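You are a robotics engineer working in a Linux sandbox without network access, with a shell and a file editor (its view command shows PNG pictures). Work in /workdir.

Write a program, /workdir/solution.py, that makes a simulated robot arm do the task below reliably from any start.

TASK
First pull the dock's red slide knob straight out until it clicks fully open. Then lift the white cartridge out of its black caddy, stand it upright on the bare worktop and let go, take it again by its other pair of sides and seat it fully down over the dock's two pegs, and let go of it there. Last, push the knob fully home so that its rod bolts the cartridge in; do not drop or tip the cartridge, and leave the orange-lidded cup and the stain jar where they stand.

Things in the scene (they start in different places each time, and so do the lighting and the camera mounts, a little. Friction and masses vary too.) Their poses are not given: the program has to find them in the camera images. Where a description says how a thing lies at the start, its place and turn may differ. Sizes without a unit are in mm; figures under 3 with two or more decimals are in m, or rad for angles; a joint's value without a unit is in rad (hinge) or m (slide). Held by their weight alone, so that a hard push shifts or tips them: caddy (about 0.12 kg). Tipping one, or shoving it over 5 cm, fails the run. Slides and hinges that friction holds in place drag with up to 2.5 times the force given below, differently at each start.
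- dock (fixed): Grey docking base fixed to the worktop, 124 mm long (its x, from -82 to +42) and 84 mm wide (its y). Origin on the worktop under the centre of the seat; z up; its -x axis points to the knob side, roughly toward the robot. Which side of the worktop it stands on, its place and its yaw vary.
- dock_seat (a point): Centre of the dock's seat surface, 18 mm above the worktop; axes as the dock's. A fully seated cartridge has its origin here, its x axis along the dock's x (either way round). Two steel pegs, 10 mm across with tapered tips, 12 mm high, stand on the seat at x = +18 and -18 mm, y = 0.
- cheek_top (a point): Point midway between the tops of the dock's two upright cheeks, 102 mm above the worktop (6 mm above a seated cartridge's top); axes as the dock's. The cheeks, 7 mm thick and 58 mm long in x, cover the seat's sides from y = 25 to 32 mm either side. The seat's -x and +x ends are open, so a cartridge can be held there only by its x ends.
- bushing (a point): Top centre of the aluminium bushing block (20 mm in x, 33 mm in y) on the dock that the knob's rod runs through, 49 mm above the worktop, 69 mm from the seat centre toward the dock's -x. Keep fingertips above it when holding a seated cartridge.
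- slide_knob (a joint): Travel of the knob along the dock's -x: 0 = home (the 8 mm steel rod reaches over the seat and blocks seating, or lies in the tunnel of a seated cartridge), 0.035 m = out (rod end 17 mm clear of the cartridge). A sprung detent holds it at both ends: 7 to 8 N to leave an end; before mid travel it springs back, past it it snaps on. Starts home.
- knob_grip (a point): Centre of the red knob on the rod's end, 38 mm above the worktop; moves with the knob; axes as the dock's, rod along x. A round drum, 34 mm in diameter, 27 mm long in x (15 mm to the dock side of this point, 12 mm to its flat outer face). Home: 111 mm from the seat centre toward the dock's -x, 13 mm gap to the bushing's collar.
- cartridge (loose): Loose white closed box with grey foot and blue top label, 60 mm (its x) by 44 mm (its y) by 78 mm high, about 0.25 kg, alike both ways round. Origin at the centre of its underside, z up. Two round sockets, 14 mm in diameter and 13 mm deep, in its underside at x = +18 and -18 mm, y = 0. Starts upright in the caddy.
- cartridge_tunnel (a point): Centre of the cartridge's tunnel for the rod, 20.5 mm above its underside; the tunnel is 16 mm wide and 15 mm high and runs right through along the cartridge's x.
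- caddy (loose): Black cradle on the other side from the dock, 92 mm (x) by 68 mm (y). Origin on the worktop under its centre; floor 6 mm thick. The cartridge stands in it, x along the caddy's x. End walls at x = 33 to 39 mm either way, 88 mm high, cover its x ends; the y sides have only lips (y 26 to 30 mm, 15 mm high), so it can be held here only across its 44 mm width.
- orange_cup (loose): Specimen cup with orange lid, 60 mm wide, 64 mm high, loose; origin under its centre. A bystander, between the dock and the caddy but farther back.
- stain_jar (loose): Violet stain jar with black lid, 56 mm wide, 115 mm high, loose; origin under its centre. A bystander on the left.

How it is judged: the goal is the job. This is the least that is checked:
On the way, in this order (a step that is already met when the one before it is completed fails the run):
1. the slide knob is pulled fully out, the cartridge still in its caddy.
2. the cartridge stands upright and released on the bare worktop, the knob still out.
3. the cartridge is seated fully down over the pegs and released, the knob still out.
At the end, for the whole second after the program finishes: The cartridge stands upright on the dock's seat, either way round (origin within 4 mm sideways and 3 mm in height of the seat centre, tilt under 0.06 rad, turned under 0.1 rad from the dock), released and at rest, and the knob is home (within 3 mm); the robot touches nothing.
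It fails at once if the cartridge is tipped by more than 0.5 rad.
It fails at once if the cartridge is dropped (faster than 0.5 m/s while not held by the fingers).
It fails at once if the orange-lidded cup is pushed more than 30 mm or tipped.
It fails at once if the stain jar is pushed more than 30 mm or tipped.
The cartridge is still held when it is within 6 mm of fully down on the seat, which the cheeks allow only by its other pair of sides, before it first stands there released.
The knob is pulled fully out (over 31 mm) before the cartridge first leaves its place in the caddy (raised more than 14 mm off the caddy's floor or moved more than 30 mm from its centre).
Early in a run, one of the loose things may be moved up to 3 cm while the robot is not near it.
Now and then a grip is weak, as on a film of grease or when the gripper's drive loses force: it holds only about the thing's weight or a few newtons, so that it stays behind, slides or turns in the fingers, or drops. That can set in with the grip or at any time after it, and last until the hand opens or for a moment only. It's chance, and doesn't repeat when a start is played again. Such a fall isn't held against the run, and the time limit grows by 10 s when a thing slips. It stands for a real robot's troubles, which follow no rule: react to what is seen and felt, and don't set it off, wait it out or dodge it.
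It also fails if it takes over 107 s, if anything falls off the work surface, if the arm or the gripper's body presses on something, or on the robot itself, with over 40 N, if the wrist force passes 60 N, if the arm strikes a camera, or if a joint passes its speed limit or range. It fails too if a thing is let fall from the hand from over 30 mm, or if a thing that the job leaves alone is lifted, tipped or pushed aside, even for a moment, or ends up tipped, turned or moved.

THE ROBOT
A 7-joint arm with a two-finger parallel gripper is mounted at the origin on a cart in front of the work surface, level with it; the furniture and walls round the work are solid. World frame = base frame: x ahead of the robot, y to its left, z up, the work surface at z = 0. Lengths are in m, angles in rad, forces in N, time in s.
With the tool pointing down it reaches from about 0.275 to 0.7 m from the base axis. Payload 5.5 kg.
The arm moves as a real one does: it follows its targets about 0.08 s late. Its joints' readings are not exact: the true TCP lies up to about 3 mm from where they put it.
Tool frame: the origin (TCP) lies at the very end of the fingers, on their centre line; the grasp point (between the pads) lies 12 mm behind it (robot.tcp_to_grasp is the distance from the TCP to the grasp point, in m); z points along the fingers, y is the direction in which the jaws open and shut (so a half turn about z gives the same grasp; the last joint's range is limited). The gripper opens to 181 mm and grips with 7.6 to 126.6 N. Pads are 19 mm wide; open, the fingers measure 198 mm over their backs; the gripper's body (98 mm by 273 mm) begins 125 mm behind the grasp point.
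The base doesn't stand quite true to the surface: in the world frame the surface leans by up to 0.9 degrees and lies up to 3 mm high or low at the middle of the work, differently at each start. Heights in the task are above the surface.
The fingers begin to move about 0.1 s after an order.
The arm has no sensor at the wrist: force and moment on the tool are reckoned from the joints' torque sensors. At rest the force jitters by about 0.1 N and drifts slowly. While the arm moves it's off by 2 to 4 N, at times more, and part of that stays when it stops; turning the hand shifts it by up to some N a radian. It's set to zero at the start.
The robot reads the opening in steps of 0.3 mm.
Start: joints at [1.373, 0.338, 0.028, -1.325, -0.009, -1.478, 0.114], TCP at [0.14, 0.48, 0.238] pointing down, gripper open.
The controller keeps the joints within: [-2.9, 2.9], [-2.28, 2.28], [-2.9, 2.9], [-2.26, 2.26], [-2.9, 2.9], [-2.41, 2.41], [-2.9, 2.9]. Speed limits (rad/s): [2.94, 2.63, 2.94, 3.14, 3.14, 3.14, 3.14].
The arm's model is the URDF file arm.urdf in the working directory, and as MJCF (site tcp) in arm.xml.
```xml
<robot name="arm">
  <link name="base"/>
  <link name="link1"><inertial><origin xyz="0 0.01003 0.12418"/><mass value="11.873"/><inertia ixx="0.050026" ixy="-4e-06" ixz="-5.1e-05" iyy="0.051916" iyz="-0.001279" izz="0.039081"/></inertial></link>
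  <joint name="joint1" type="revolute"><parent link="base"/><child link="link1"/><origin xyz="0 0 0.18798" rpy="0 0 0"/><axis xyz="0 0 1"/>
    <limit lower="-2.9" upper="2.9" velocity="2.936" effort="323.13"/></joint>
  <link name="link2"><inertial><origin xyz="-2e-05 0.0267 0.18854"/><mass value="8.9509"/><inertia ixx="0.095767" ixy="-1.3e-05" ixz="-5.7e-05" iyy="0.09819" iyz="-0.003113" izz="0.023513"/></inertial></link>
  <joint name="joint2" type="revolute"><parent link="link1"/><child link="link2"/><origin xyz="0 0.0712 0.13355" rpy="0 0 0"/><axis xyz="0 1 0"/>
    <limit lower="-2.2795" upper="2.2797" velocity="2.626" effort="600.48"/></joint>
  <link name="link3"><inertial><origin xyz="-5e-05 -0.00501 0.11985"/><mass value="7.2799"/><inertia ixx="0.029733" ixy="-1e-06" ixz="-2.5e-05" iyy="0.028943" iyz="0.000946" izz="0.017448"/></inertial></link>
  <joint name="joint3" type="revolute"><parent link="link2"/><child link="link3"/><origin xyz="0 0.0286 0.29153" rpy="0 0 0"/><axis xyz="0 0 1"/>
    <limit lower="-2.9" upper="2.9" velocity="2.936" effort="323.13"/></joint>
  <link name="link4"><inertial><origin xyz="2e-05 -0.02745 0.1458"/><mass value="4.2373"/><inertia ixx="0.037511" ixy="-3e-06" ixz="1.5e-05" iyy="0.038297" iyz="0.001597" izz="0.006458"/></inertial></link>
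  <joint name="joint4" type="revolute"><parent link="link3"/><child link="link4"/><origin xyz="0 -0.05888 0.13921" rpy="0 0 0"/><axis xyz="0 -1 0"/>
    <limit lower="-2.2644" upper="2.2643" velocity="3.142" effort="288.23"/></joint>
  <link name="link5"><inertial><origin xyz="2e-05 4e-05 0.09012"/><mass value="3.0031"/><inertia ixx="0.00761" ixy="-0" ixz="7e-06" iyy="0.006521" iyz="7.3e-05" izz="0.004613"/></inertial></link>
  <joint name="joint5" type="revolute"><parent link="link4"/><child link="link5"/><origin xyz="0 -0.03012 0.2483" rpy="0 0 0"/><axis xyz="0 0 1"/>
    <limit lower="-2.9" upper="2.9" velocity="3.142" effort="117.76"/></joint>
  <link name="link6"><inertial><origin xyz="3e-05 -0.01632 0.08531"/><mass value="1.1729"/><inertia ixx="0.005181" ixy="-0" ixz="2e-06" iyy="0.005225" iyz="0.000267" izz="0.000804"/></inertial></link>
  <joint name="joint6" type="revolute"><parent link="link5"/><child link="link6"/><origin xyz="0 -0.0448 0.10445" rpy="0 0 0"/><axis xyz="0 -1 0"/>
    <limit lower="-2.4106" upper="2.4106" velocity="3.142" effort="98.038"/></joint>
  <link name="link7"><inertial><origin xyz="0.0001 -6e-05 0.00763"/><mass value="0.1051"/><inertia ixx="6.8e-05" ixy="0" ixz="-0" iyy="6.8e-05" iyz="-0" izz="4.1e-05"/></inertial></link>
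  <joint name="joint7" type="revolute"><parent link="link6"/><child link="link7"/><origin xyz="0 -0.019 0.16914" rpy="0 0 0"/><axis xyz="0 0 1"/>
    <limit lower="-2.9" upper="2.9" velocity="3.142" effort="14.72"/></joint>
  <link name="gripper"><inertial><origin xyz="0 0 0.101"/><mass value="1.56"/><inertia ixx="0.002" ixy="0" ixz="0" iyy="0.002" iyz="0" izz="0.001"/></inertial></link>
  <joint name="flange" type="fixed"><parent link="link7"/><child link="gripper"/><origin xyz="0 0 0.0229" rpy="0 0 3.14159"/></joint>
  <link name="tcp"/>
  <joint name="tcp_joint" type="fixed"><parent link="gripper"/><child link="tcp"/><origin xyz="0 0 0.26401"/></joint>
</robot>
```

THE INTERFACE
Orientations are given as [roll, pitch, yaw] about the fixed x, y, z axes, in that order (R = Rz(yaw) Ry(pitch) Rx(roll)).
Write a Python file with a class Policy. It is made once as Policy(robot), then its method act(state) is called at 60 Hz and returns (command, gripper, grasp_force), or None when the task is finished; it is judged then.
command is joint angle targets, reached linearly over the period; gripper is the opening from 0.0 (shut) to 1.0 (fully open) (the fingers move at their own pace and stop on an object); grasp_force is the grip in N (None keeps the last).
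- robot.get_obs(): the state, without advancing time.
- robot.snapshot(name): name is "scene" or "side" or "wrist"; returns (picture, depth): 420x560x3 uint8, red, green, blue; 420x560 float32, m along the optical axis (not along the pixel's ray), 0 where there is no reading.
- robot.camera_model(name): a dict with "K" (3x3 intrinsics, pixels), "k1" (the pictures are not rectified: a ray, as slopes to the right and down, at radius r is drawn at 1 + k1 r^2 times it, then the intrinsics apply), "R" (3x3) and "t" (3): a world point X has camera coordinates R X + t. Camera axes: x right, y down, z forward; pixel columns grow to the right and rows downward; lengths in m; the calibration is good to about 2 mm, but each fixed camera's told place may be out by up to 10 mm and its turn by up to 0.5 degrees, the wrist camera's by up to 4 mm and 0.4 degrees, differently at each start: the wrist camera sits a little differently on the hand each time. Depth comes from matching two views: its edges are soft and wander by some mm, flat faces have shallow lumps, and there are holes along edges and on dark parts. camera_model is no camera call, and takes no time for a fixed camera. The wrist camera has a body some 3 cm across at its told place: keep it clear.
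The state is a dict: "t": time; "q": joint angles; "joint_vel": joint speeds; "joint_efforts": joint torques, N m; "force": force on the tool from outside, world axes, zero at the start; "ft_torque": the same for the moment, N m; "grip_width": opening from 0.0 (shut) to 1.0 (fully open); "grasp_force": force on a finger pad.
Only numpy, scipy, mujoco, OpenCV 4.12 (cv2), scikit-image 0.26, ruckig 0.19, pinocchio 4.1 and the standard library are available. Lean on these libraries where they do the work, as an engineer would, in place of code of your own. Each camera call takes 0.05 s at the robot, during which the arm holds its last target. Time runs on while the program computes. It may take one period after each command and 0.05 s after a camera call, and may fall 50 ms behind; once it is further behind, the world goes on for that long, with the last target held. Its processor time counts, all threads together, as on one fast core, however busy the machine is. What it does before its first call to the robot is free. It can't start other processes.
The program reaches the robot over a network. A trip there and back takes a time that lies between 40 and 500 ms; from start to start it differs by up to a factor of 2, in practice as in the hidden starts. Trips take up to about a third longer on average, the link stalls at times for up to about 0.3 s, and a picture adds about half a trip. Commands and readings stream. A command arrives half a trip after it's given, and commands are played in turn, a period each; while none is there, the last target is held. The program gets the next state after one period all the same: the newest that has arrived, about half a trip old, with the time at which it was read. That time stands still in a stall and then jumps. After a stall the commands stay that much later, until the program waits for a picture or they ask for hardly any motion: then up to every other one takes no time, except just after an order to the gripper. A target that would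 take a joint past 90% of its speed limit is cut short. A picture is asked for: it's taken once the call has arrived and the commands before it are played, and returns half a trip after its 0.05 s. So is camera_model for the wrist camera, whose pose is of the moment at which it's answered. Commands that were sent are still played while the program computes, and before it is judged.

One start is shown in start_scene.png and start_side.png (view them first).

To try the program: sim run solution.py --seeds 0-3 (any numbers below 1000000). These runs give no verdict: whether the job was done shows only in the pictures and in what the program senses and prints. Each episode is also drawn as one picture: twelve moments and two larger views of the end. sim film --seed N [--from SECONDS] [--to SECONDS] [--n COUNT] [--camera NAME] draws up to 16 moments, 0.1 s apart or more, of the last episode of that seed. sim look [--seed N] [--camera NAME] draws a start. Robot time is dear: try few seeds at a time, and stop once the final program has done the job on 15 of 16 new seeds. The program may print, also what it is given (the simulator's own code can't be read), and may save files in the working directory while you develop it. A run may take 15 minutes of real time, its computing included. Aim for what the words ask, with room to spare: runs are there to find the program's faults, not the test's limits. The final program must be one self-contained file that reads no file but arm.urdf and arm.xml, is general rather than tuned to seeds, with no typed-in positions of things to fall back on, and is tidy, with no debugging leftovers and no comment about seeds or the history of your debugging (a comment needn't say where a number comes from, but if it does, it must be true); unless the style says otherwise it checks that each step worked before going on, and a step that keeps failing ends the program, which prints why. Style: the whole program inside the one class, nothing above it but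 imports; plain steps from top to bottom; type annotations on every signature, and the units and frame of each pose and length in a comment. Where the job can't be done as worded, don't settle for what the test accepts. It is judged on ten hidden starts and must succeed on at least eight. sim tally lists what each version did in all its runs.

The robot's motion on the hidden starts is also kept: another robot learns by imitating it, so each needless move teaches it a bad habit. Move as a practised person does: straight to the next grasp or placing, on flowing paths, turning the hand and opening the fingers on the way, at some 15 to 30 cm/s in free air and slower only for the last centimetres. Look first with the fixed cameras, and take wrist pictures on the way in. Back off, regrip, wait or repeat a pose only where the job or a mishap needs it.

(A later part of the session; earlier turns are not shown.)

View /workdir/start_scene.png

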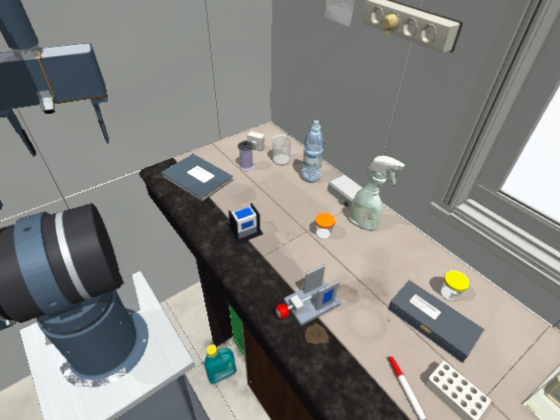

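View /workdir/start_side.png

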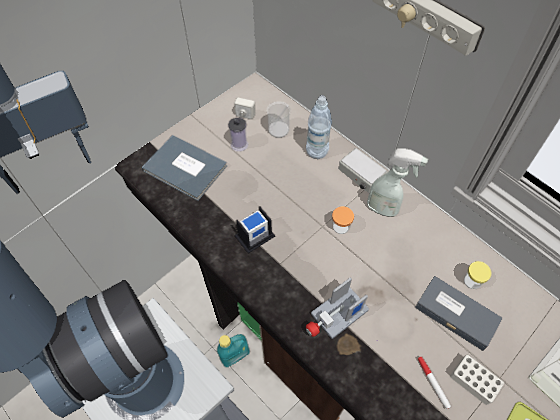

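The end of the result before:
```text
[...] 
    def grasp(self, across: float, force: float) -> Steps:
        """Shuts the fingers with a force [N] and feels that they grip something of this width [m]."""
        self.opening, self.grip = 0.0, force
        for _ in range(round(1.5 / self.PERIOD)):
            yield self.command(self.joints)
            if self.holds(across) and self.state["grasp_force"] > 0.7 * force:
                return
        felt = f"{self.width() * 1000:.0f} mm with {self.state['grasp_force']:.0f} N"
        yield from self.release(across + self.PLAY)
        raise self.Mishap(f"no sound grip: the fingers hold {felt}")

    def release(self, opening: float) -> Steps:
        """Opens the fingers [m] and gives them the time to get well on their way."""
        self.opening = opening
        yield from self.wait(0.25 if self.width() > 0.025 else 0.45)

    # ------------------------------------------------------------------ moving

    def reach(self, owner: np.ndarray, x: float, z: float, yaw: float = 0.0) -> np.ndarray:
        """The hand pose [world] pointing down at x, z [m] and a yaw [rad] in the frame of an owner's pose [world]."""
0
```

```bash
cd /workdir; cat > dev/pk.py <<'E'
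from off import *
for s in sys.argv[1:]:
    d=pickle.load(open(f'data/r{s}.pkl','rb')); L=d['log']; ix=[p[3] for p in d['pics']]+[len(L)]; print(s,end=' ')
    for a,b in zip(ix[1:-2],ix[2:-1]):
        F=np.array([L[i][0]['force'] for i in range(a+2,min(b+2,len(L)))]); F=F-F[0]; print(F[np.linalg.norm(F,axis=1).argmax()].round(),end=' ')
    print()
E
python dev/pk.py 40 41 42 43 44 45 46 47; python dev/show.py 41 >/dev/null
```

View /workdir/pics/a.png

View /workdir/pics/film_43_47.png

```text
40 [  6. -24. -15.] [-2.  3. -3.] [-3. -5. 21.] [-2. -2. -6.] [-3.  0. 21.] [  6.  -1. -21.] 
41 [  7.  -5. -33.] [-0.  3.  3.] [ 1. -5. -3.] [-1. -4. -5.] [-2.  1.  8.] [-10.  -5.   4.] 
42 [  4.  -6. -27.] [-3.  4.  0.] [-5.  5. 22.] [-1.  4. -7.] [-5.  0. 22.] [  5.  -1. -22.] 
43 [  8. -10. -20.] [-2.  2.  3.] [ 0. -4. -6.] [-2.  1. -7.] [-8.  2. 24.] [  6.  -1. -25.] 
44 [  6.  16. -18.] [-2.  2.  2.] [ 0. -5. -5.] [-3. -5. -7.] [-3.  0.  9.] [ -7.  -4. -12.] 
45 [ 18. -20.  -6.] [-3.  4. -1.] [-0. -3. -7.] [-3. -2. -7.] [ 1.  5. 16.] [ -1.  -4. -17.] 
46 [ 14. -18.  -8.] [-2. -1.  2.] [-1.  2. 18.] [-2. -1. -9.] [-3.  2. 22.] [  4.   1. -21.] 
47 [ 11. -15. -26.] [-1. -1.  4.] [ 0. -0. 10.] [ 1. -3. -8.] [-6. -2. 22.] [  9.   2. -23.]
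```

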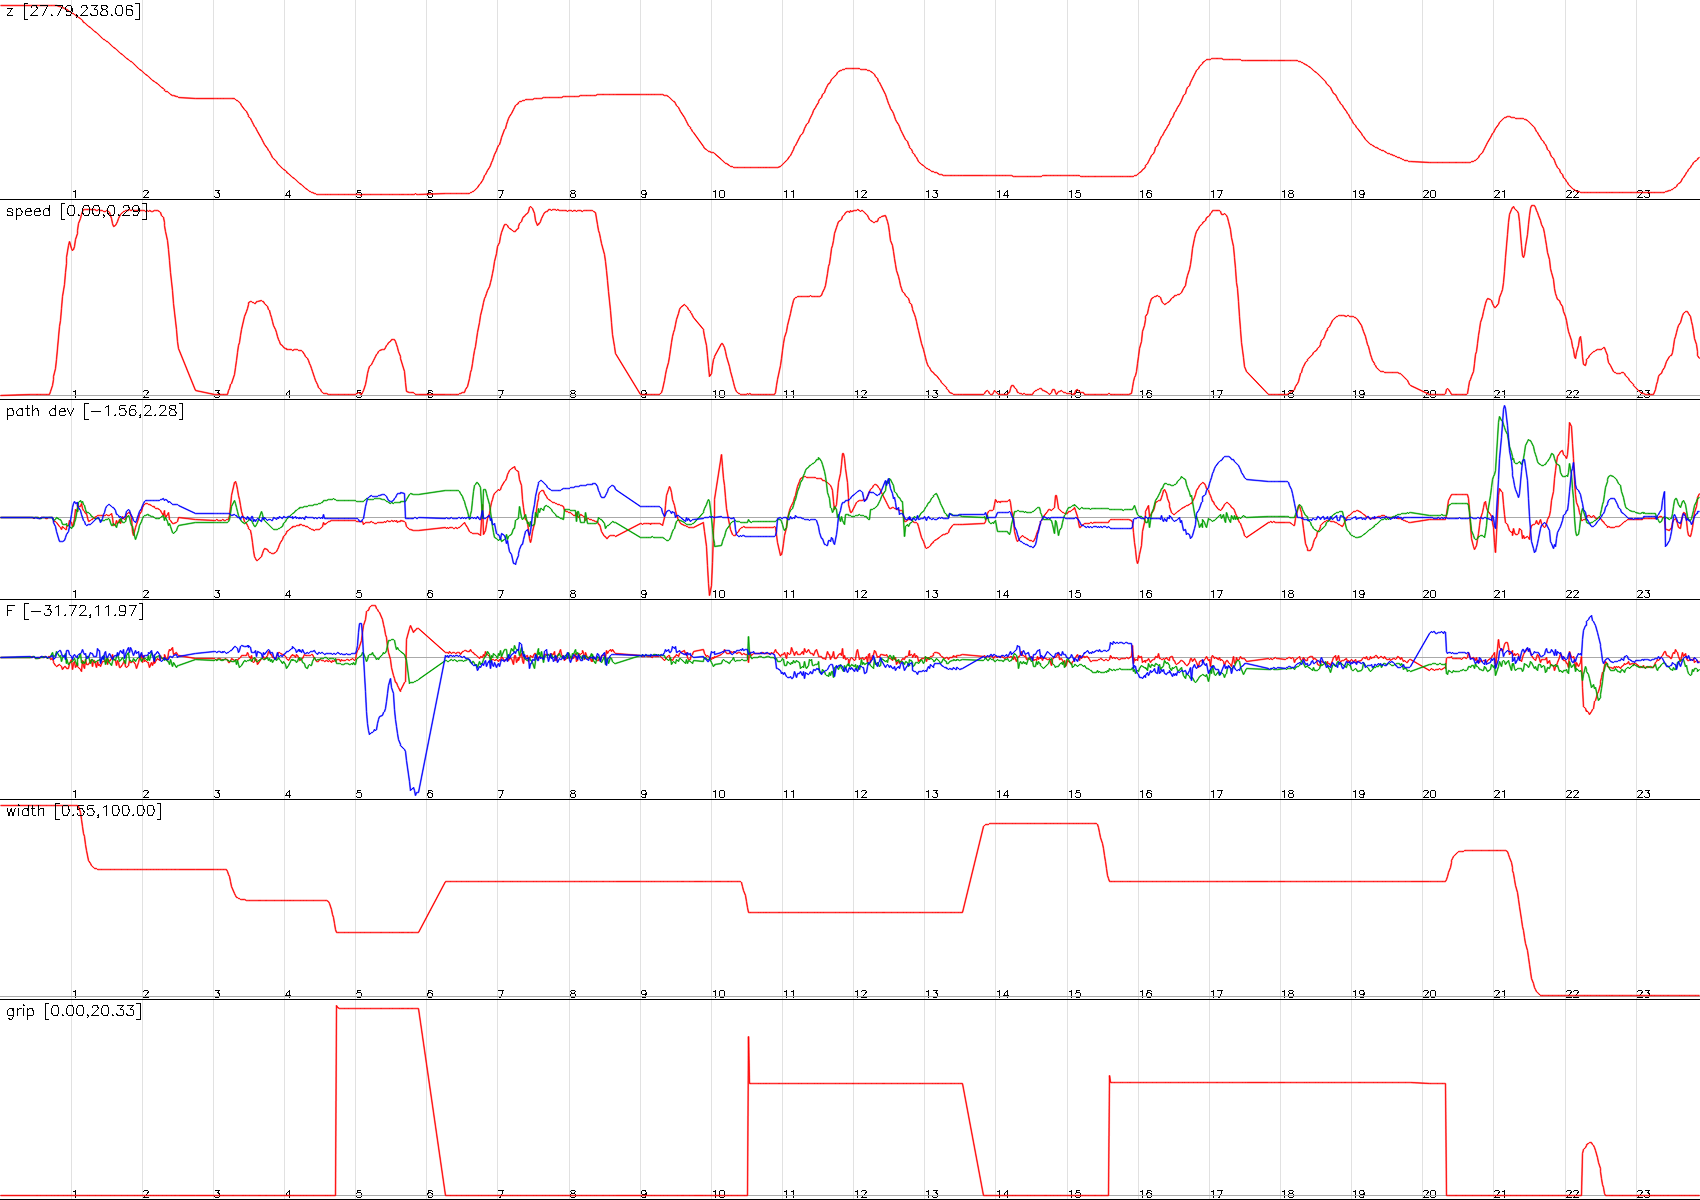

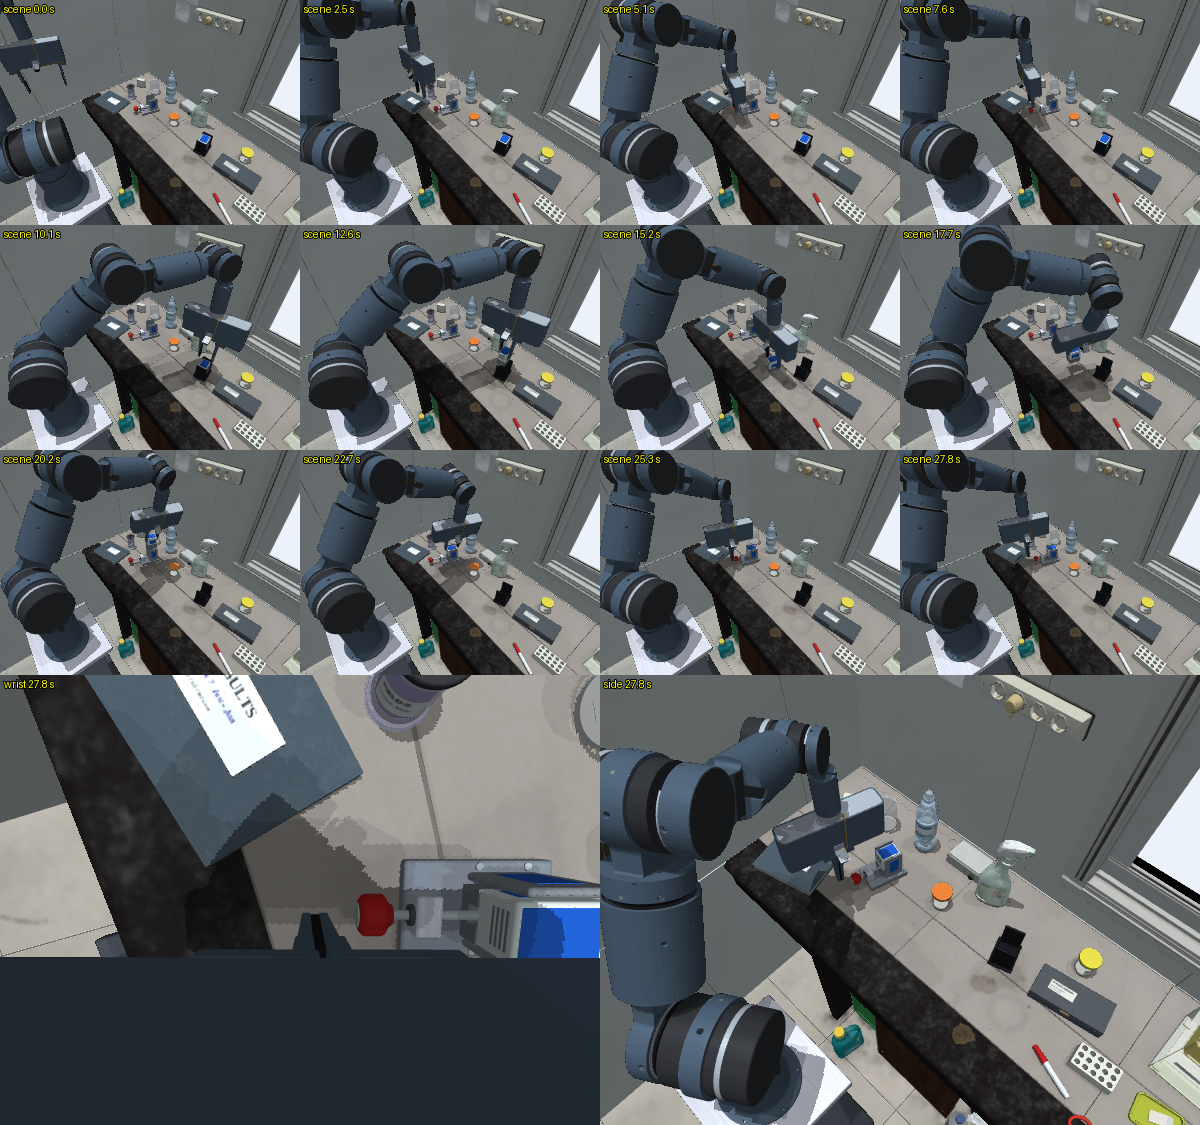

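```bash
cd /workdir; cat > dev/ed7.py <<'E'
from rep import Ed
r=Ed()
r("GRIP_DEPTH = 0.028","GRIP_DEPTH = 0.032")
r('''        self.cameras = ["side", "scene"]
''','''        self.cameras = ["side", "scene"]
        self.dock: np.ndarray | None = None  # as measured from close by [world]
        self.knob_out = 0.0  # the knob's travel as last seen [m]
        self.cartridge: np.ndarray | None = None  # where it was last seen standing, if still there [world]
''')
r.between("    def survey(","    def locate_dock(",'''    def survey(self) -> Steps:
        """Finds the dock, the cartridge and everything else roughly, with one fixed camera or else the other."""
        yield from self.wait(self.PERIOD)
        self.cameras.reverse()
        view = self.picture(self.cameras[-1])
        self.rough_dock = self.find_dock(view)  # [world]
        at_top = np.abs(view.heights - self.CADDY_FLOOR_Z - self.HEIGHT) < 0.008  # [m]
        label, _ = self.find_label(view, at_top, cut=0.0)  # [world]
        self.whereabouts = self.facing(label, 0.0)  # where to look for the cartridge [world]
        near = (np.linalg.norm(view.points[..., :2], axis=2) < 0.95) & (view.heights < 0.4)  # [m, world]
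        self.scenery = np.c_[view.points[near][:, :2], view.heights[near]]  # x, y [m, world], height [m]

    def pull_knob(self) -> Steps:
        """Takes the knob across its drum, draws it out along its rod, lets go and sees that it stays out."""
        x, z = self.KNOB_X - 0.001, self.KNOB_Z - 0.007  # fingertips on the knob when it is home [m, dock frame]
        legs = []
        if self.dock is None:
            yield from self.locate_dock()
            legs.append((self.reach(self.dock, x, 0.07), self.NEAR))  # above the knob [m, dock frame]
        legs.append((self.reach(self.dock, x - self.knob_out, z), self.CAREFUL))
        yield from self.move(legs, opening=self.KNOB_WIDTH + self.PLAY)
        yield from self.grasp(self.KNOB_WIDTH, self.KNOB_GRIP)
        yield from self.move([(self.reach(self.dock, x - self.KNOB_TRAVEL, z), self.CAREFUL)], tied=True)
        yield from self.release(self.WIDTH + self.PLAY)
        self.knob_out = max(self.knob_travel(self.picture("wrist")), 0.0)
        if self.knob_out < self.KNOB_TRAVEL - self.KNOB_DOUBT:
            raise self.Mishap(f"the knob is only {self.knob_out * 1000:.0f} mm out")

''')
i=r.s.index("    def locate_dock("); j=r.s.index("    def stand_cartridge(")
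locate=r.s[i:j]; r.s=r.s[:i]+r.s[j:]
locate=locate.replace("        self.opening = self.KNOB_WIDTH + self.PLAY\n","").replace("np.linalg.norm(halfway[:2, 3]))","np.linalg.norm(halfway[:2, 3]))  # least distance from the base axis [m]").replace("self.FAST)], self.KNOB_WIDTH","self.FAST)], opening=self.KNOB_WIDTH").replace("self.find_dock(view))","self.find_dock(view))  # [world]")
r.between("    def stand_cartridge(","    def locate_cartridge(",'''    def stand_cartridge(self) -> Steps:
        """Takes the cartridge across its width, lifts it out and stands it on a free spot, square to the dock."""
        view = yield from self.locate_cartridge(self.WIDTH)
        spot = self.free_spot(view)  # [world]
        cartridge = self.facing(self.cartridge, self.yaw(self.hand))  # [world]
        grip = self.cartridge_grip(cartridge, 0.0)  # hand [cartridge frame]
        yield from self.take(cartridge @ grip, self.WIDTH)

        # However far the cartridge may slide in the fingers, it clears the caddy from this height.
        high = self.CADDY_TOP_Z + self.HEIGHT  # fingertips above the worktop [m]
        crest = self.at_height(self.between(self.hand, spot @ grip, 0.75), high)  # [world]
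        way_down = ((0.06, self.FAST), (0.012, self.NEAR), (-0.0002, self.SLOW))  # underside above the spot [m], [m/s]
        yield from self.move(self.climb(crest, high - 0.02)
                             + [(spot @ self.offset(z=z) @ grip, speed) for z, speed in way_down], holding=self.WIDTH)
        self.whereabouts = spot
        yield from self.wait(0.1)
        yield from self.release(np.hypot(self.LENGTH, self.WIDTH) + self.PLAY)  # wide enough to turn around it

        view = self.picture("wrist")
        self.cartridge = self.find_cartridge(view)  # [world]
        on_worktop = np.linalg.inv(view.worktop) @ self.cartridge  # [worktop frame]
        if abs(on_worktop[2, 3]) > 0.004 or on_worktop[2, 2] < np.cos(0.1):  # [m], [rad]
            raise self.Mishap("the cartridge does not stand flat on the worktop")

    def seat_cartridge(self) -> Steps:
        """Takes the cartridge by its ends, lowers it over the pegs, sees that it is down and lets go."""
        if not self.holds(self.LENGTH):
            if self.cartridge is None:
                yield from self.locate_cartridge(self.LENGTH)
            bearing = np.arctan2(self.dock[1, 3], self.dock[0, 3])  # [rad, world]
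            quarter = np.copysign(np.pi / 2, bearing - self.yaw(self.dock))  # the way that suits the last joint [rad]
            self.in_hand = self.cartridge_grip(self.dock @ self.offset(z=self.SEAT_Z), quarter)  # [cartridge frame]
            yield from self.take(self.cartridge @ self.in_hand, self.LENGTH)

        # However far the cartridge may slide in the fingers, it clears the cheeks from this height.
        high = self.CHEEK_TOP_Z + self.HEIGHT  # fingertips above the worktop [m]
        over = self.at_height(self.dock @ self.in_hand, high)  # [world]
        yield from self.move(self.climb(over, high - 0.03), holding=self.LENGTH)

        # One picture shows both the dock and how the cartridge really sits in the fingers.
        view = yield from self.look()
        self.check_hold(self.LENGTH)
        self.dock = self.resight_dock(view)  # [world]
        self.in_hand = np.linalg.inv(self.find_cartridge(view)) @ view.hand  # hand [cartridge frame]

        way_down = ((self.CHEEK_TOP_Z + 0.008, self.CAREFUL), (self.PEG_TOP_Z + 0.008, 0.12),
                    (self.SEAT_Z - 0.0005, self.SLOW))  # underside [m, dock frame], [m/s]
        yield from self.move([(self.dock @ self.offset(z=z) @ self.in_hand, speed) for z, speed in way_down],
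                             holding=self.LENGTH, limit=20.0)
        view = yield from self.look()
        self.check_hold(self.LENGTH)
        self.check_seated(view)
        yield from self.release(self.LENGTH + self.PLAY)

    def push_knob(self) -> Steps:
        """Pushes the knob home with the shut fingers, draws back and sees that it stays there."""
        local = np.linalg.inv(self.dock) @ self.hand  # [dock frame]
        yaw = np.copysign(np.pi / 2, self.yaw(local))  # [rad, dock frame]
        home = self.KNOB_FACE_X - self.FINGER_BACK  # fingertips' x at the end of the push [m, dock frame]
        behind = home - self.KNOB_TRAVEL - 0.013  # and before it [m, dock frame]
        low, high = self.KNOB_Z - 0.004, 0.075  # their z at the knob and above it [m, dock frame]

        def legs(*places: tuple[float, float, float]) -> list[Policy.Leg]:
            """Legs through places given as x, z [m, dock frame] and speed [m/s]."""
            return [(self.reach(self.dock, x, z, yaw), speed) for x, z, speed in places]

        way_out = []
        if local[0, 3] > self.KNOB_X:  # still at the cartridge: up and over the cheeks [m, dock frame]
            way_out = [(self.at_height(self.hand, self.CHEEK_TOP_Z + 0.016), self.NEAR),
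                       *legs((self.KNOB_X, self.CHEEK_TOP_Z + 0.012, self.FAST))]
        self.grip = self.KNOB_GRIP
        yield from self.move(way_out + legs((behind, high, self.FAST), (behind, low, self.NEAR),
                                            (home - 0.015, low, self.CAREFUL), (home - 0.001, low, self.SLOW)),
                             opening=0.0, opening_from=0.6)
        yield from self.move(legs((home - 0.015, low + 0.005, self.CAREFUL), (home - 0.025, high, self.NEAR)))
        view = yield from self.look()
        self.knob_out = self.knob_travel(view)
        if self.knob_out > self.KNOB_DOUBT:
            raise self.Mishap(f"the knob is still {self.knob_out * 1000:.0f} mm out")

    # ------------------------------------------------------------------ parts of steps

'''+locate)
r("    KNOB_TRAVEL = 0.035\n","    KNOB_TRAVEL = 0.035\n    KNOB_DOUBT = 0.004  # seen this near an end, the knob is at it: its detent lets it rest nowhere else\n")
r("    FAST, NEAR, SLOW = 0.28, 0.15, 0.035  # free air, close to things, last centimetres [m/s]",
  "    FAST, NEAR = 0.28, 0.15  # in free air, close to things [m/s]\n    CAREFUL, SLOW = 0.07, 0.035  # the last centimetres, the last millimetres before a touch [m/s]")
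r("legs + [(hand, 0.1)], limit=20.0)","legs + [(hand, 0.1)])  # [m/s]")
r("round(1.5 / self.PERIOD)):","round(2.0 / self.PERIOD)):  # [s]")
r('''        yield from self.move(self.climb(self.reach(spot, -0.01, self.TRAVEL_Z), 0.075), across + self.PLAY)
''','''        above = self.reach(spot, -0.01, self.TRAVEL_Z)  # a little short of it, where the camera sees best [world]
        yield from self.move(self.climb(above, 0.075), opening=across + self.PLAY)  # straight up past the knob [m]
''')
r("        self.worktop = view.worktop\n        self.cartridge = self.find_cartridge(view)\n","        self.worktop = view.worktop  # [world]\n        self.cartridge = self.find_cartridge(view)  # [world]\n")
r("else self.yaw(self.hand)\n","else self.yaw(self.hand)  # [rad, world]\n")
r("self.scenery[:, 2] > 0.15]\n","self.scenery[:, 2] > 0.15]  # above the worktop [m]\n")
r("-0.4, 0.5, -0.5):\n","-0.4, 0.5, -0.5):  # [rad]\n")
r("@ self.offset(z=-behind, roll=np.pi))\n","@ self.offset(z=-behind, roll=np.pi))  # hand [cartridge frame]\n")
r("min(initial=0.015), grip))\n","min(initial=0.015), grip))  # clearance, up to enough [m]\n")
r("view.heights[low]]])\n","view.heights[low]]])  # as self.scenery [m]\n")
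r("for end in (self.cartridge, self.dock))\n        radius = np.linalg.norm(spots, axis=2)\n        cost = way + 10 * np.maximum(0.12 - room, 0) + ((radius < 0.38) | (radius > 0.64))",
  "for end in (self.cartridge, self.dock))  # [m]\n        radius = np.linalg.norm(spots, axis=2)  # from the base axis [m]\n        cost = way + 10 * np.maximum(0.12 - room, 0) + ((radius < 0.38) | (radius > 0.64))  # [m]")
r('''        spots = np.stack(np.meshgrid(*(edges[:-1] + cell / 2 for edges in bins), indexing="ij"), axis=2)''','''        spots = np.dstack(np.meshgrid(*(edges[:-1] + cell / 2 for edges in bins), indexing="ij"))  # [m, world]''')
r("if room[best] < 0.07:","if room[best] < 0.07:  # [m]")
r("abs(self.width() - across) < 0.004\n","abs(self.width() - across) < 0.004  # [m]\n")
r('''            self.whereabouts = self.forward(self.state["q"]) @ self.offset(x=-0.025)  # the camera looks toward +x''','''            # The gripper's body hides the tool's -x side from the camera, so the search starts from that side.
            self.whereabouts = self.forward(self.state["q"]) @ self.offset(x=-0.025)  # [world]''')
r("> 0.025 else 0.45)\n","> 0.025 else 0.45)  # [s]; longer from nearly shut [m]\n")
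r("max(clear, self.height(self.hand)))\n","max(clear, self.height(self.hand)))  # [world]\n")
r("max(distance, 0.08)), self.height(goal))\n","max(distance, 0.08)), self.height(goal))  # [world]\n")
r.save()
E
python dev/ed7.py; awk 'length>120' solution.py; sed -n '/-- moving/,$p' solution.py
```

```text
    # ------------------------------------------------------------------ moving

    def reach(self, owner: np.ndarray, x: float, z: float, yaw: float = 0.0) -> np.ndarray:
        """The hand pose [world] pointing down at x, z [m] and a yaw [rad] in the frame of an owner's pose [world]."""
        return owner @ self.offset(x=x, z=z, roll=np.pi, yaw=yaw)

    def height(self, pose: np.ndarray) -> float:
        """A pose's [world] height above the worktop [m]."""
        return float((pose[:3, 3] - self.worktop[:3, 3]) @ self.worktop[:3, 2])

    def at_height(self, pose: np.ndarray, height: float) -> np.ndarray:
        """The pose [world] raised or lowered to a height above the worktop [m]."""
        return self.offset(*(self.worktop[:3, 2] * (height - self.height(pose)))) @ pose

    def climb(self, goal: np.ndarray, clear: float) -> list[Leg]:
        """Legs straight up to a clear height above the worktop [m], then curving over to a hand pose [world]."""
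        distance = np.linalg.norm(goal[:2, 3] - self.hand[:2, 3])  # [m]
        rising = self.at_height(self.hand, max(clear, self.height(self.hand)))  # [world]
        level = self.at_height(self.between(rising, goal, 0.04 / max(distance, 0.08)), self.height(goal))  # [world]
        return [(rising, self.NEAR), (level, self.FAST), (goal, self.FAST)]

    def coordinates(self, hand: np.ndarray) -> np.ndarray:
        """A hand pose [world] as x, y, z [m] and its roll, pitch and yaw from pointing down [rad]."""
        return np.r_[hand[:3, 3], Rotation.from_matrix(hand[:3, :3] * [1, -1, -1]).as_euler("xyz")]

    def hand_pose(self, coordinates: np.ndarray) -> np.ndarray:
        """The hand pose [world] that has these coordinates."""
        return self.offset(*coordinates) * [1, -1, -1, 1]

    def between(self, start: np.ndarray, goal: np.ndarray, share: float) -> np.ndarray:
        """The hand pose [world] a share of the way from one to another [world]."""
        return self.hand_pose((1 - share) * self.coordinates(start) + share * self.coordinates(goal))

    def move(self, legs: list[Leg], opening: float | None = None, opening_from: float = 0.0,
             holding: float | None = None, limit: float = np.inf, tied: bool = False) -> Steps:
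        """Moves through the legs in one flowing motion, with rounded corners and soft ends.

        The fingers are ordered to an opening [m] from a time on [s]. A cartridge held across a width [m]
        is watched, and the motion ends early once the force on the hand has changed by the limit [N].
        Tied says that the hand grips something fixed.
        """
        corners = np.array([self.coordinates(pose) for pose in [self.hand] + [pose for pose, _ in legs]])
        steps = np.diff(corners, axis=0)
        durations = np.maximum(np.linalg.norm(steps[:, :3], axis=1) / [speed for _, speed in legs],
                               np.linalg.norm(steps[:, 3:] / self.TURN_SPEEDS, axis=1))  # [s]
        window = np.hanning(27)[1:-1]  # 0.4 s
        times = np.arange(1 - len(window), durations.sum() / self.PERIOD + len(window)) * self.PERIOD
        path = np.transpose([np.convolve(np.interp(times, np.r_[0.0, durations.cumsum()], column),
                                         window / window.sum(), "valid") for column in corners.T])
        self.read_integrators()
        force = self.state["force"].copy()  # [N, world]
        for tick, point in enumerate(path):
            if opening is not None and tick * self.PERIOD >= opening_from:
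                self.opening = opening
            hand = self.hand_pose(point)
            command = self.command(self.inverse(hand), tied)
            self.hand = hand
            yield command
            if holding is not None:
                self.check_hold(holding)
            if np.linalg.norm(self.state["force"] - force) > limit:
                return

    def wait(self, seconds: float) -> Steps:
        """Holds the arm still."""
        for _ in range(round(seconds / self.PERIOD)):
            yield self.command(self.joints)

    def look(self) -> Generator[Command, None, SimpleNamespace]:
        """Takes a wrist picture once the arm has caught up with its targets."""
        yield from self.wait(0.12)
        return self.picture("wrist")

    def inverse(self, hand: np.ndarray) -> np.ndarray:
        """Joint angles [rad] for a hand pose [world] near the present one; the third joint stays as it is."""
        joints, free, jacobian = self.joints.copy(), [0, 1, 3, 4, 5, 6], np.zeros((6, 7))
        for _ in range(2):
            now = self.forward(joints)
            mujoco.mj_comPos(self.model, self.data)
            mujoco.mj_jacSite(self.model, self.data, jacobian[:3], jacobian[3:], self.model.site("tcp").id)
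            error = np.r_[hand[:3, 3] - now[:3, 3], np.cross(now[:3, :3].T, hand[:3, :3].T).sum(axis=0) / 2]
            joints[free] += np.linalg.solve(jacobian[:, free], error)
        if np.any(np.abs(joints) > self.model.jnt_range[:, 1] - 0.02) or np.abs(joints - self.joints).max() > 0.04:
            raise self.Mishap("the way leads out of the arm's reach")
        return joints

    def read_integrators(self) -> None:
        """Reads from the joint torques how much friction the servos lean against while the arm stands still."""
        if np.abs(self.state["joint_vel"]).max() < 0.03:
            self.data.qpos[:] = self.state["q"]
            mujoco.mj_forward(self.model, self.data)
            self.carried = np.clip(self.state["joint_efforts"] - self.data.qfrc_bias,
                                   -self.DRY_FRICTION, self.DRY_FRICTION)

    def command(self, joints: np.ndarray, tied: bool = False) -> Command:
        """The command for the next joint angles [rad].

        Friction and motor inertia are fed forward; without that the hand strays some 5 mm when a joint reverses.
        """
        speeds = (joints - self.joints) / self.PERIOD  # [rad/s]
        accelerations = np.clip((speeds - self.speeds) / self.PERIOD, -4.0, 4.0)  # [rad/s^2]
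        moving = np.minimum(np.abs(speeds) / 0.005, 1.0)
        needed = (moving * (self.DRY_FRICTION * np.sign(speeds) - self.carried)
                  + self.VISCOUS_FRICTION * speeds + self.model.dof_armature * accelerations)  # [N m]
        self.boost += (needed - self.boost) * self.PERIOD / self.DAMPING_TIME
        if np.abs(speeds).max() < self.INTEGRAL_SPEED and not tied:
            self.carried += self.boost * self.PERIOD / self.INTEGRAL_TIME
        self.joints, self.speeds = joints, speeds
        return joints + self.boost / self.STIFFNESS, self.opening / self.FULL_OPENING, self.grip

    # ------------------------------------------------------------------ seeing

    def picture(self, name: str) -> SimpleNamespace:
        """Takes a picture and turns it into coloured points above the worktop."""
        colour, depth = self.robot.snapshot(name)
        self.state = self.robot.get_obs()
        lens = self.wrist if name == "wrist" else self.robot.camera_model(name)
        local = self.rays(lens, depth.shape) * depth[..., None]  # [m, camera frame]
        hand = self.forward(self.state["q"])  # [world]
        if name == "wrist" and not self.calibrated:
            self.calibrate(local[depth > 0])
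        camera = hand @ self.mount if name == "wrist" else self.camera_pose(lens)  # [world]
        points = self.apply(camera, local)  # [m, world]
        worktop = self.fit_worktop(points[::3, ::3][depth[::3, ::3] > 0])
        heights = np.where(depth > 0, (points - worktop[:3, 3]) @ worktop[:3, 2], np.nan)  # above it [m]
        around = np.ones((7, 7), np.uint8)
        nearest = cv2.erode(np.where(depth > 0, depth, np.float32(9)), around)  # least depth around each pixel [m]
        steady = cv2.dilate(depth, around) - nearest < 0.015  # away from the jumps, where depth is smeared
        return SimpleNamespace(colour=colour, nearest=nearest, steady=steady, lens=lens, camera=camera, hand=hand,
                               points=points, worktop=worktop, heights=heights)

    def rays(self, lens: dict[str, Any], shape: tuple[int, int]) -> np.ndarray:
        """Each pixel's ray [camera frame], scaled to unit depth."""
        if "rays" not in lens:
            slopes = cv2.initInverseRectificationMap(lens["K"], np.array([lens["k1"], 0.0, 0.0, 0.0]), None,
                                                     np.eye(3), shape[::-1], cv2.CV_32FC1)
            lens["rays"] = np.dstack([*slopes, np.ones(shape)])
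        return lens["rays"]

    def project(self, view: SimpleNamespace, points: np.ndarray) -> np.ndarray:
        """Pixel column, pixel row and depth [m] of points [m, world]."""
        local = self.apply(np.linalg.inv(view.camera), points)
        pixels, _ = cv2.projectPoints(local, np.zeros(3), np.zeros(3), view.lens["K"],
                                      np.array([view.lens["k1"], 0.0, 0.0, 0.0]))
        return np.c_[pixels[:, 0], local[:, 2]]

    def calibrate(self, local: np.ndarray) -> None:
        """Corrects the wrist camera's mount from the flat faces of the hand in its points [m, camera frame]."""
        half = self.state["grip_width"] * self.FULL_OPENING / 2  # [m]
        points = self.apply(self.mount, local)  # [m, tool frame]
        points = points[np.all(np.abs(points[:, :2]) < [0.045, half + 0.03], axis=1) & (points[:, 2] < 0.0)]
        on_body = (points[:, 2] > -0.19) & (points[:, 2] < -0.168)
        body, fingers = points[on_body][::40], points[points[:, 2] > -0.12]
        if len(body) < 50 or len(fingers) < 500:
            raise self.Mishap("the wrist camera does not see the hand")
        points = np.vstack([body, fingers])

        shift = np.array([self.BODY_FACE_X - np.median(body[:, 0]), 0.0, 0.0])  # [m, tool frame]
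        x, y, z = (points + shift).T
        pads = (np.abs(x) < 0.006) & (z > -0.068) & (z < -0.012)
        shift[1] = -(np.median(y[pads & (y > 0)]) + np.median(y[pads & (y < 0)])) / 2

        def correction(error: np.ndarray) -> np.ndarray:
            """The correction [tool frame] for a shift [m] and a turn about the camera [rad]."""
            fix = np.eye(4)
            fix[:3, :3] = Rotation.from_rotvec(error[3:6]).as_matrix()
            fix[:3, 3] = error[:3] + self.mount[:3, 3] - fix[:3, :3] @ self.mount[:3, 3]
            return fix

        error = np.r_[shift, np.zeros(3), 0.0, 0.0032]  # also the pads' and knuckles' inner faces, outward [m]
        for _ in range(3):
            x, y, z = self.apply(correction(error), points).T
            out = np.abs(y) - half  # outward from the nearer pad [m]
            pad, knuckle = (z > -0.068) & (z < -0.012), (z > -0.108) & (z < -0.086)
            body_face = z < -0.15
            knuckle_face = knuckle & (out > 0.006) & (out < 0.011)
            finger_face = pad & (out > 0.003) & (out < 0.007)
            pad_inside = pad & (np.abs(x) < 0.006) & (np.abs(out) < 0.002)
            knuckle_inside = knuckle & (x < 0.013) & (np.abs(out - 0.0032) < 0.002)
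            pad_top = (np.abs(z - self.PAD_TOP_Z) < 0.007) & (x < 0.008) & (out > 0.001) & (out < 0.0023)

            def misfit(trial: np.ndarray) -> np.ndarray:
                """Distances from the faces [m], and a pull toward the told turn."""
                x, y, z = self.apply(correction(trial), points).T
                return np.r_[x[body_face] - self.BODY_FACE_X, x[knuckle_face] - self.KNUCKLE_FACE_X,
                             x[finger_face] - self.FINGER_FACE_X, z[pad_top] - self.PAD_TOP_Z,
                             np.abs(y[pad_inside]) - half - trial[6], np.abs(y[knuckle_inside]) - half - trial[7],
                             np.tile(trial[3:6] * 0.07, 40)]

            error = least_squares(misfit, error, loss="soft_l1", f_scale=0.0005, x_scale=0.001).x
        if np.linalg.norm(error[:3]) > 0.009:
            raise self.Mishap("the hand in the wrist picture does not match its model")
        self.mount = correction(error) @ self.mount
        self.calibrated = True

    def fit_worktop(self, points: np.ndarray) -> np.ndarray:
        """A pose [world] whose xy plane is the worktop among points [m, world]."""
        points = points[(np.abs(points[:, 2]) < 0.025) & (np.linalg.norm(points[:, :2], axis=1) < 0.85)]
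        if len(points) < 300:
            raise self.Mishap("the worktop is not in view")
        terms = np.c_[points[:, :2], np.ones(len(points))]
        plane = np.array([0.0, 0.0, np.median(points[:, 2])])
        for band in (0.008, 0.005, 0.003, 0.003, 0.002):  # [m]
            flat = np.abs(terms @ plane - points[:, 2]) < band
            plane = np.linalg.lstsq(terms[flat], points[flat, 2], rcond=None)[0]
        return self.frame(np.array([0.0, 0.0, plane[2]]), np.array([-plane[0], -plane[1], 1.0]), 0.0)

    def fit_edges(self, view: SimpleNamespace, pose: np.ndarray, edges: list[np.ndarray]) -> np.ndarray:
        """Shifts and turns a pose [world] in its xy plane until its edges lie on the picture's.

        Each edge is a row of points [m, in the frame of the pose].
        """
        model = np.vstack(edges)
        ahead = model + np.vstack([np.gradient(edge, axis=0) for edge in edges])
        red, green, blue = np.log(view.colour + 12.0).transpose(2, 0, 1)
        channels = (blue - red, 0.15 * green)  # tint counts most, for shadows leave it alone
        for reach in (5.0, 2.5, 1.5):  # [pixels]
            seen = self.project(view, self.apply(pose, model))
            along = self.project(view, self.apply(pose, ahead))[:, :2] - seen[:, :2]
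            across = along[:, ::-1] * [1, -1] / np.linalg.norm(along, axis=1, keepdims=True)
            offsets = np.arange(-reach - 1.0, reach + 1.01, 0.25)
            probes = seen[:, None, :2] + offsets[:, None] * across[:, None]
            slopes = [ndimage.gaussian_filter1d(ndimage.map_coordinates(c, probes.T[::-1], order=1), 2, 0, order=1)
                      for c in channels]
            strength = np.hypot(*slopes)[4:-4]
            peak = strength.argmax(axis=0)
            hidden = ndimage.map_coordinates(view.nearest, seen.T[1::-1], order=0) < seen[:, 2] - 0.025
            found = ~hidden & (peak > 0) & (peak < len(strength) - 1) & (strength.max(axis=0) > 0.004)
            if found.sum() < 0.25 * len(model):
                raise self.Mishap("too little of the outline is in view")
            targets = seen[:, :2] + offsets[4:-4][peak, None] * across

            def misfit(move: np.ndarray) -> np.ndarray:
                """Distances from the picture's edges [pixels] after a move [m, m, rad]."""
                trial = self.project(view, self.apply(pose @ self.offset(move[0], move[1], yaw=move[2]), model[found]))
                return np.sum((trial[:, :2] - targets[found]) * across[found], axis=1)

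            move = least_squares(misfit, np.zeros(3), loss="cauchy", f_scale=0.7, x_scale=[1e-3, 1e-3, 1e-2]).x
            pose = pose @ self.offset(move[0], move[1], yaw=move[2])
        return pose

    def outline(self, x_from: float, x_to: float, half_y: float, z: float) -> list[np.ndarray]:
        """Points along the four sides of a level rectangle, without its corners [m, in its owner's frame]."""
        corners = np.array([[x_from, -half_y, z], [x_to, -half_y, z], [x_to, half_y, z], [x_from, half_y, z]])
        return [np.linspace(a, b, int(np.linalg.norm(b - a) / 0.0015))[3:-3]
                for a, b in zip(corners, np.roll(corners, -1, axis=0))]

    def blobs(self, view: SimpleNamespace, mask: np.ndarray) -> list[np.ndarray]:
        """The points [m, world] of each patch of a mask that lies within the arm's reach, largest first."""
        labels, _ = ndimage.label(mask & (np.linalg.norm(view.points[..., :2], axis=2) < 0.8))
        sizes = np.bincount(labels.ravel())[1:]
        return [view.points[labels == i + 1] for i in np.argsort(-sizes)[:6] if sizes[i] >= 25]

    def find_knob(self, view: SimpleNamespace) -> np.ndarray:
        """Points on the upper half of the red knob [m, world]."""
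        hue, saturation, _ = cv2.split(cv2.cvtColor(view.colour, cv2.COLOR_RGB2HSV))
        red = ((hue < 7) | (hue > 170)) & (saturation > 80)
        for points in self.blobs(view, red & (view.heights > 0.033) & (view.heights < 0.061)):
            if np.ptp(points[:, :2], axis=0).max() < 0.055:
                return points
        raise self.Mishap("the knob is not in view")

    def find_dock(self, view: SimpleNamespace) -> np.ndarray:
        """The dock's rough pose [world], from its knob at home and the direction in which its cheeks stand."""
        knob = self.find_knob(view).mean(axis=0)  # [m, world]
        high = view.points[(view.heights > 0.07) & (view.heights < 0.11)][:, :2] - knob[:2]
        high = high[np.linalg.norm(high, axis=1) < 0.16]
        yaws = np.arange(-1.3, 1.3, 0.01)
        x = high @ [np.cos(yaws), np.sin(yaws)] + self.KNOB_X  # [m, dock frame] for each yaw
        y = high @ [-np.sin(yaws), np.cos(yaws)]
        fit = np.exp(-((np.abs(y) - 0.0285) / 0.006) ** 2) * (np.abs(x) < 0.035)
        score = np.sqrt((fit * (y > 0)).sum(axis=0) * (fit * (y < 0)).sum(axis=0))
        if score.max() < 10:
            raise self.Mishap("the dock's cheeks are not in view")
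        return self.standing(view.worktop, knob, yaws[score.argmax()]) @ self.offset(-self.KNOB_X)

    def refine_dock(self, view: SimpleNamespace, dock: np.ndarray) -> np.ndarray:
        """The dock's pose [world] from the outlines of its base and bushing, given a rough one."""
        dock = self.standing(view.worktop, dock[:3, 3], self.yaw(dock))
        eye = self.apply(np.linalg.inv(dock), view.camera[:3, 3])  # [m, dock frame]

        def shown(side: np.ndarray) -> bool:
            """Whether the camera sees the wall below a side [m, dock frame] of an outline."""
            return np.cross(side[-1] - side[0], eye - side[0])[2] < 0

        base = self.outline(-0.0817, 0.0417, 0.0417, 0.0165)  # its rounded rim, as measured in wrist pictures
        base = [side - [0.0, 0.0, 0.008] if shown(side) else side for side in base]
        bushing = [side for side in self.outline(-0.079, -0.059, 0.0165, 0.049) if not shown(side)]
        return self.fit_edges(view, dock, base + bushing)

    def resight_dock(self, view: SimpleNamespace) -> np.ndarray:
        """The dock's pose [world] as this picture shows it, or as last measured if it shows too little of it."""
        try:
            dock = self.refine_dock(view, self.dock)
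        except self.Mishap:
            return self.dock
        return dock if np.linalg.norm(dock[:2, 3] - self.dock[:2, 3]) < 0.005 else self.dock

    def knob_travel(self, view: SimpleNamespace) -> float:
        """How far the knob is out [m], by its outer end."""
        x = self.apply(np.linalg.inv(self.resight_dock(view)), self.find_knob(view))[:, 0]  # [m, dock frame]
        return float(self.KNOB_FACE_X - np.percentile(x, 2))

    def find_label(self, view: SimpleNamespace, at_height: np.ndarray, cut: float) -> tuple[np.ndarray, np.ndarray]:
        """The rough pose [world] and the points [m, world] of the cartridge's top label, among masked pixels.

        Up to cut [m] of the label may be hidden at the picture's lower side, behind the gripper's body.
        """
        hue, saturation, _ = cv2.split(cv2.cvtColor(view.colour, cv2.COLOR_RGB2HSV))
        tint = view.colour[..., 2].astype(int) - view.colour[..., 0]
        blue = (hue > 92) & (hue < 120) & (saturation > 75) & (tint > 35) & (view.nearest > 0.13)
        downward = view.camera[:2, 1]  # of the picture [world]
        best, misfit = None, 0.016  # [m]
        for points in self.blobs(view, blue & at_height):
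            if self.normal(points)[2] < np.cos(0.6):  # a label on a wall
                continue
            centre, sides, angle = cv2.minAreaRect(points[:, :2].astype(np.float32))
            for quarter in (0, 1):
                yaw = np.radians(angle + 90 * quarter)
                axes = np.array([[np.cos(yaw), np.sin(yaw)], [-np.sin(yaw), np.cos(yaw)]])  # the label's [world]
                missing = self.LABEL - np.roll(sides, quarter)  # [m]
                hidden = np.clip(missing, 0.0, cut * (axes @ downward) ** 2)
                if np.abs(missing - hidden).max() < misfit:
                    misfit = np.abs(missing - hidden).max()
                    middle = centre + (hidden / 2 * np.sign(axes @ downward)) @ axes  # [m, world]
                    best = self.frame(np.r_[middle, np.median(points[:, 2])], view.worktop[:3, 2], yaw), points
        if best is None:
            raise self.Mishap("no upright cartridge is in view")
        return best

    def find_cartridge(self, view: SimpleNamespace) -> np.ndarray:
        """The cartridge's pose [world] in a wrist picture, turned the way round that is nearer the dock's yaw."""
        label, points = self.find_label(view, view.steady & (view.heights > 0.066), cut=0.028)
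        inner = points[np.all(np.abs(self.apply(np.linalg.inv(label), points)[:, :2]) < [0.021, 0.014], axis=1)]
        normal = self.normal(inner)  # [world]
        if normal @ label[:3, 2] < np.cos(0.015):  # smaller tilts are the depth's lumps
            label = self.frame(label[:3, 3], normal, self.yaw(label))
        label = self.standing(self.frame(inner.mean(axis=0), label[:3, 2], 0.0), label[:3, 3], self.yaw(label))
        label = self.fit_edges(view, label, self.outline(-self.LABEL[0] / 2, self.LABEL[0] / 2, self.LABEL[1] / 2, 0.0))
        return self.facing(label @ self.offset(z=-self.LABEL_Z), self.yaw(self.dock))

    # ------------------------------------------------------------------ geometry

    def forward(self, joints: np.ndarray) -> np.ndarray:
        """The hand pose [world] at joint angles [rad]."""
        self.data.qpos[:] = joints
        mujoco.mj_kinematics(self.model, self.data)
        pose = np.eye(4)
        pose[:3, :3], pose[:3, 3] = self.data.site("tcp").xmat.reshape(3, 3), self.data.site("tcp").xpos
        return pose

    @staticmethod
    def camera_pose(lens: dict[str, Any]) -> np.ndarray:
        """A camera's told pose [world]."""
        pose = np.eye(4)
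        pose[:3, :3], pose[:3, 3] = lens["R"].T, -lens["R"].T @ lens["t"]
        return pose

    @staticmethod
    def offset(x: float = 0.0, y: float = 0.0, z: float = 0.0,
               roll: float = 0.0, pitch: float = 0.0, yaw: float = 0.0) -> np.ndarray:
        """A pose from a place [m] and angles [rad], in whichever frame it is multiplied onto."""
        pose = np.eye(4)
        pose[:3, :3], pose[:3, 3] = Rotation.from_euler("xyz", [roll, pitch, yaw]).as_matrix(), (x, y, z)
        return pose

    @staticmethod
    def frame(origin: np.ndarray, up: np.ndarray, yaw: float) -> np.ndarray:
        """The pose [world] at an origin [m, world] with its z along up and its x heading at a yaw [rad]."""
        z = up / np.linalg.norm(up)
        x = np.cross([-np.sin(yaw), np.cos(yaw), 0.0], z)
        x /= np.linalg.norm(x)
        return np.vstack([np.c_[x, np.cross(z, x), z, origin], [0.0, 0.0, 0.0, 1.0]])

    def standing(self, surface: np.ndarray, point: np.ndarray, yaw: float) -> np.ndarray:
        """The upright pose [world] on a surface's xy plane, under a point [m, world], at a yaw [rad]."""
        up = surface[:3, 2]
        return self.frame(point - up * ((point - surface[:3, 3]) @ up), up, yaw)

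    def facing(self, pose: np.ndarray, yaw: float) -> np.ndarray:
        """The pose [world] or its half turn about z, whichever heads nearer a yaw [rad, world]."""
        return pose if np.cos(self.yaw(pose) - yaw) >= 0 else pose @ self.offset(yaw=np.pi)

    @staticmethod
    def yaw(pose: np.ndarray) -> float:
        """Heading of a pose's x axis [rad, world]."""
        return float(np.arctan2(pose[1, 0], pose[0, 0]))

    @staticmethod
    def normal(points: np.ndarray) -> np.ndarray:
        """The upward unit normal [world] of the plane through points [m, world]."""
        normal = np.linalg.eigh(np.cov(points.T))[1][:, 0]
        return normal if normal[2] > 0 else -normal

    @staticmethod
    def apply(pose: np.ndarray, points: np.ndarray) -> np.ndarray:
        """Points [m] given in a pose's own frame, in the frame in which the pose is given."""
        return points @ pose[:3, :3].T + pose[:3, 3]
```

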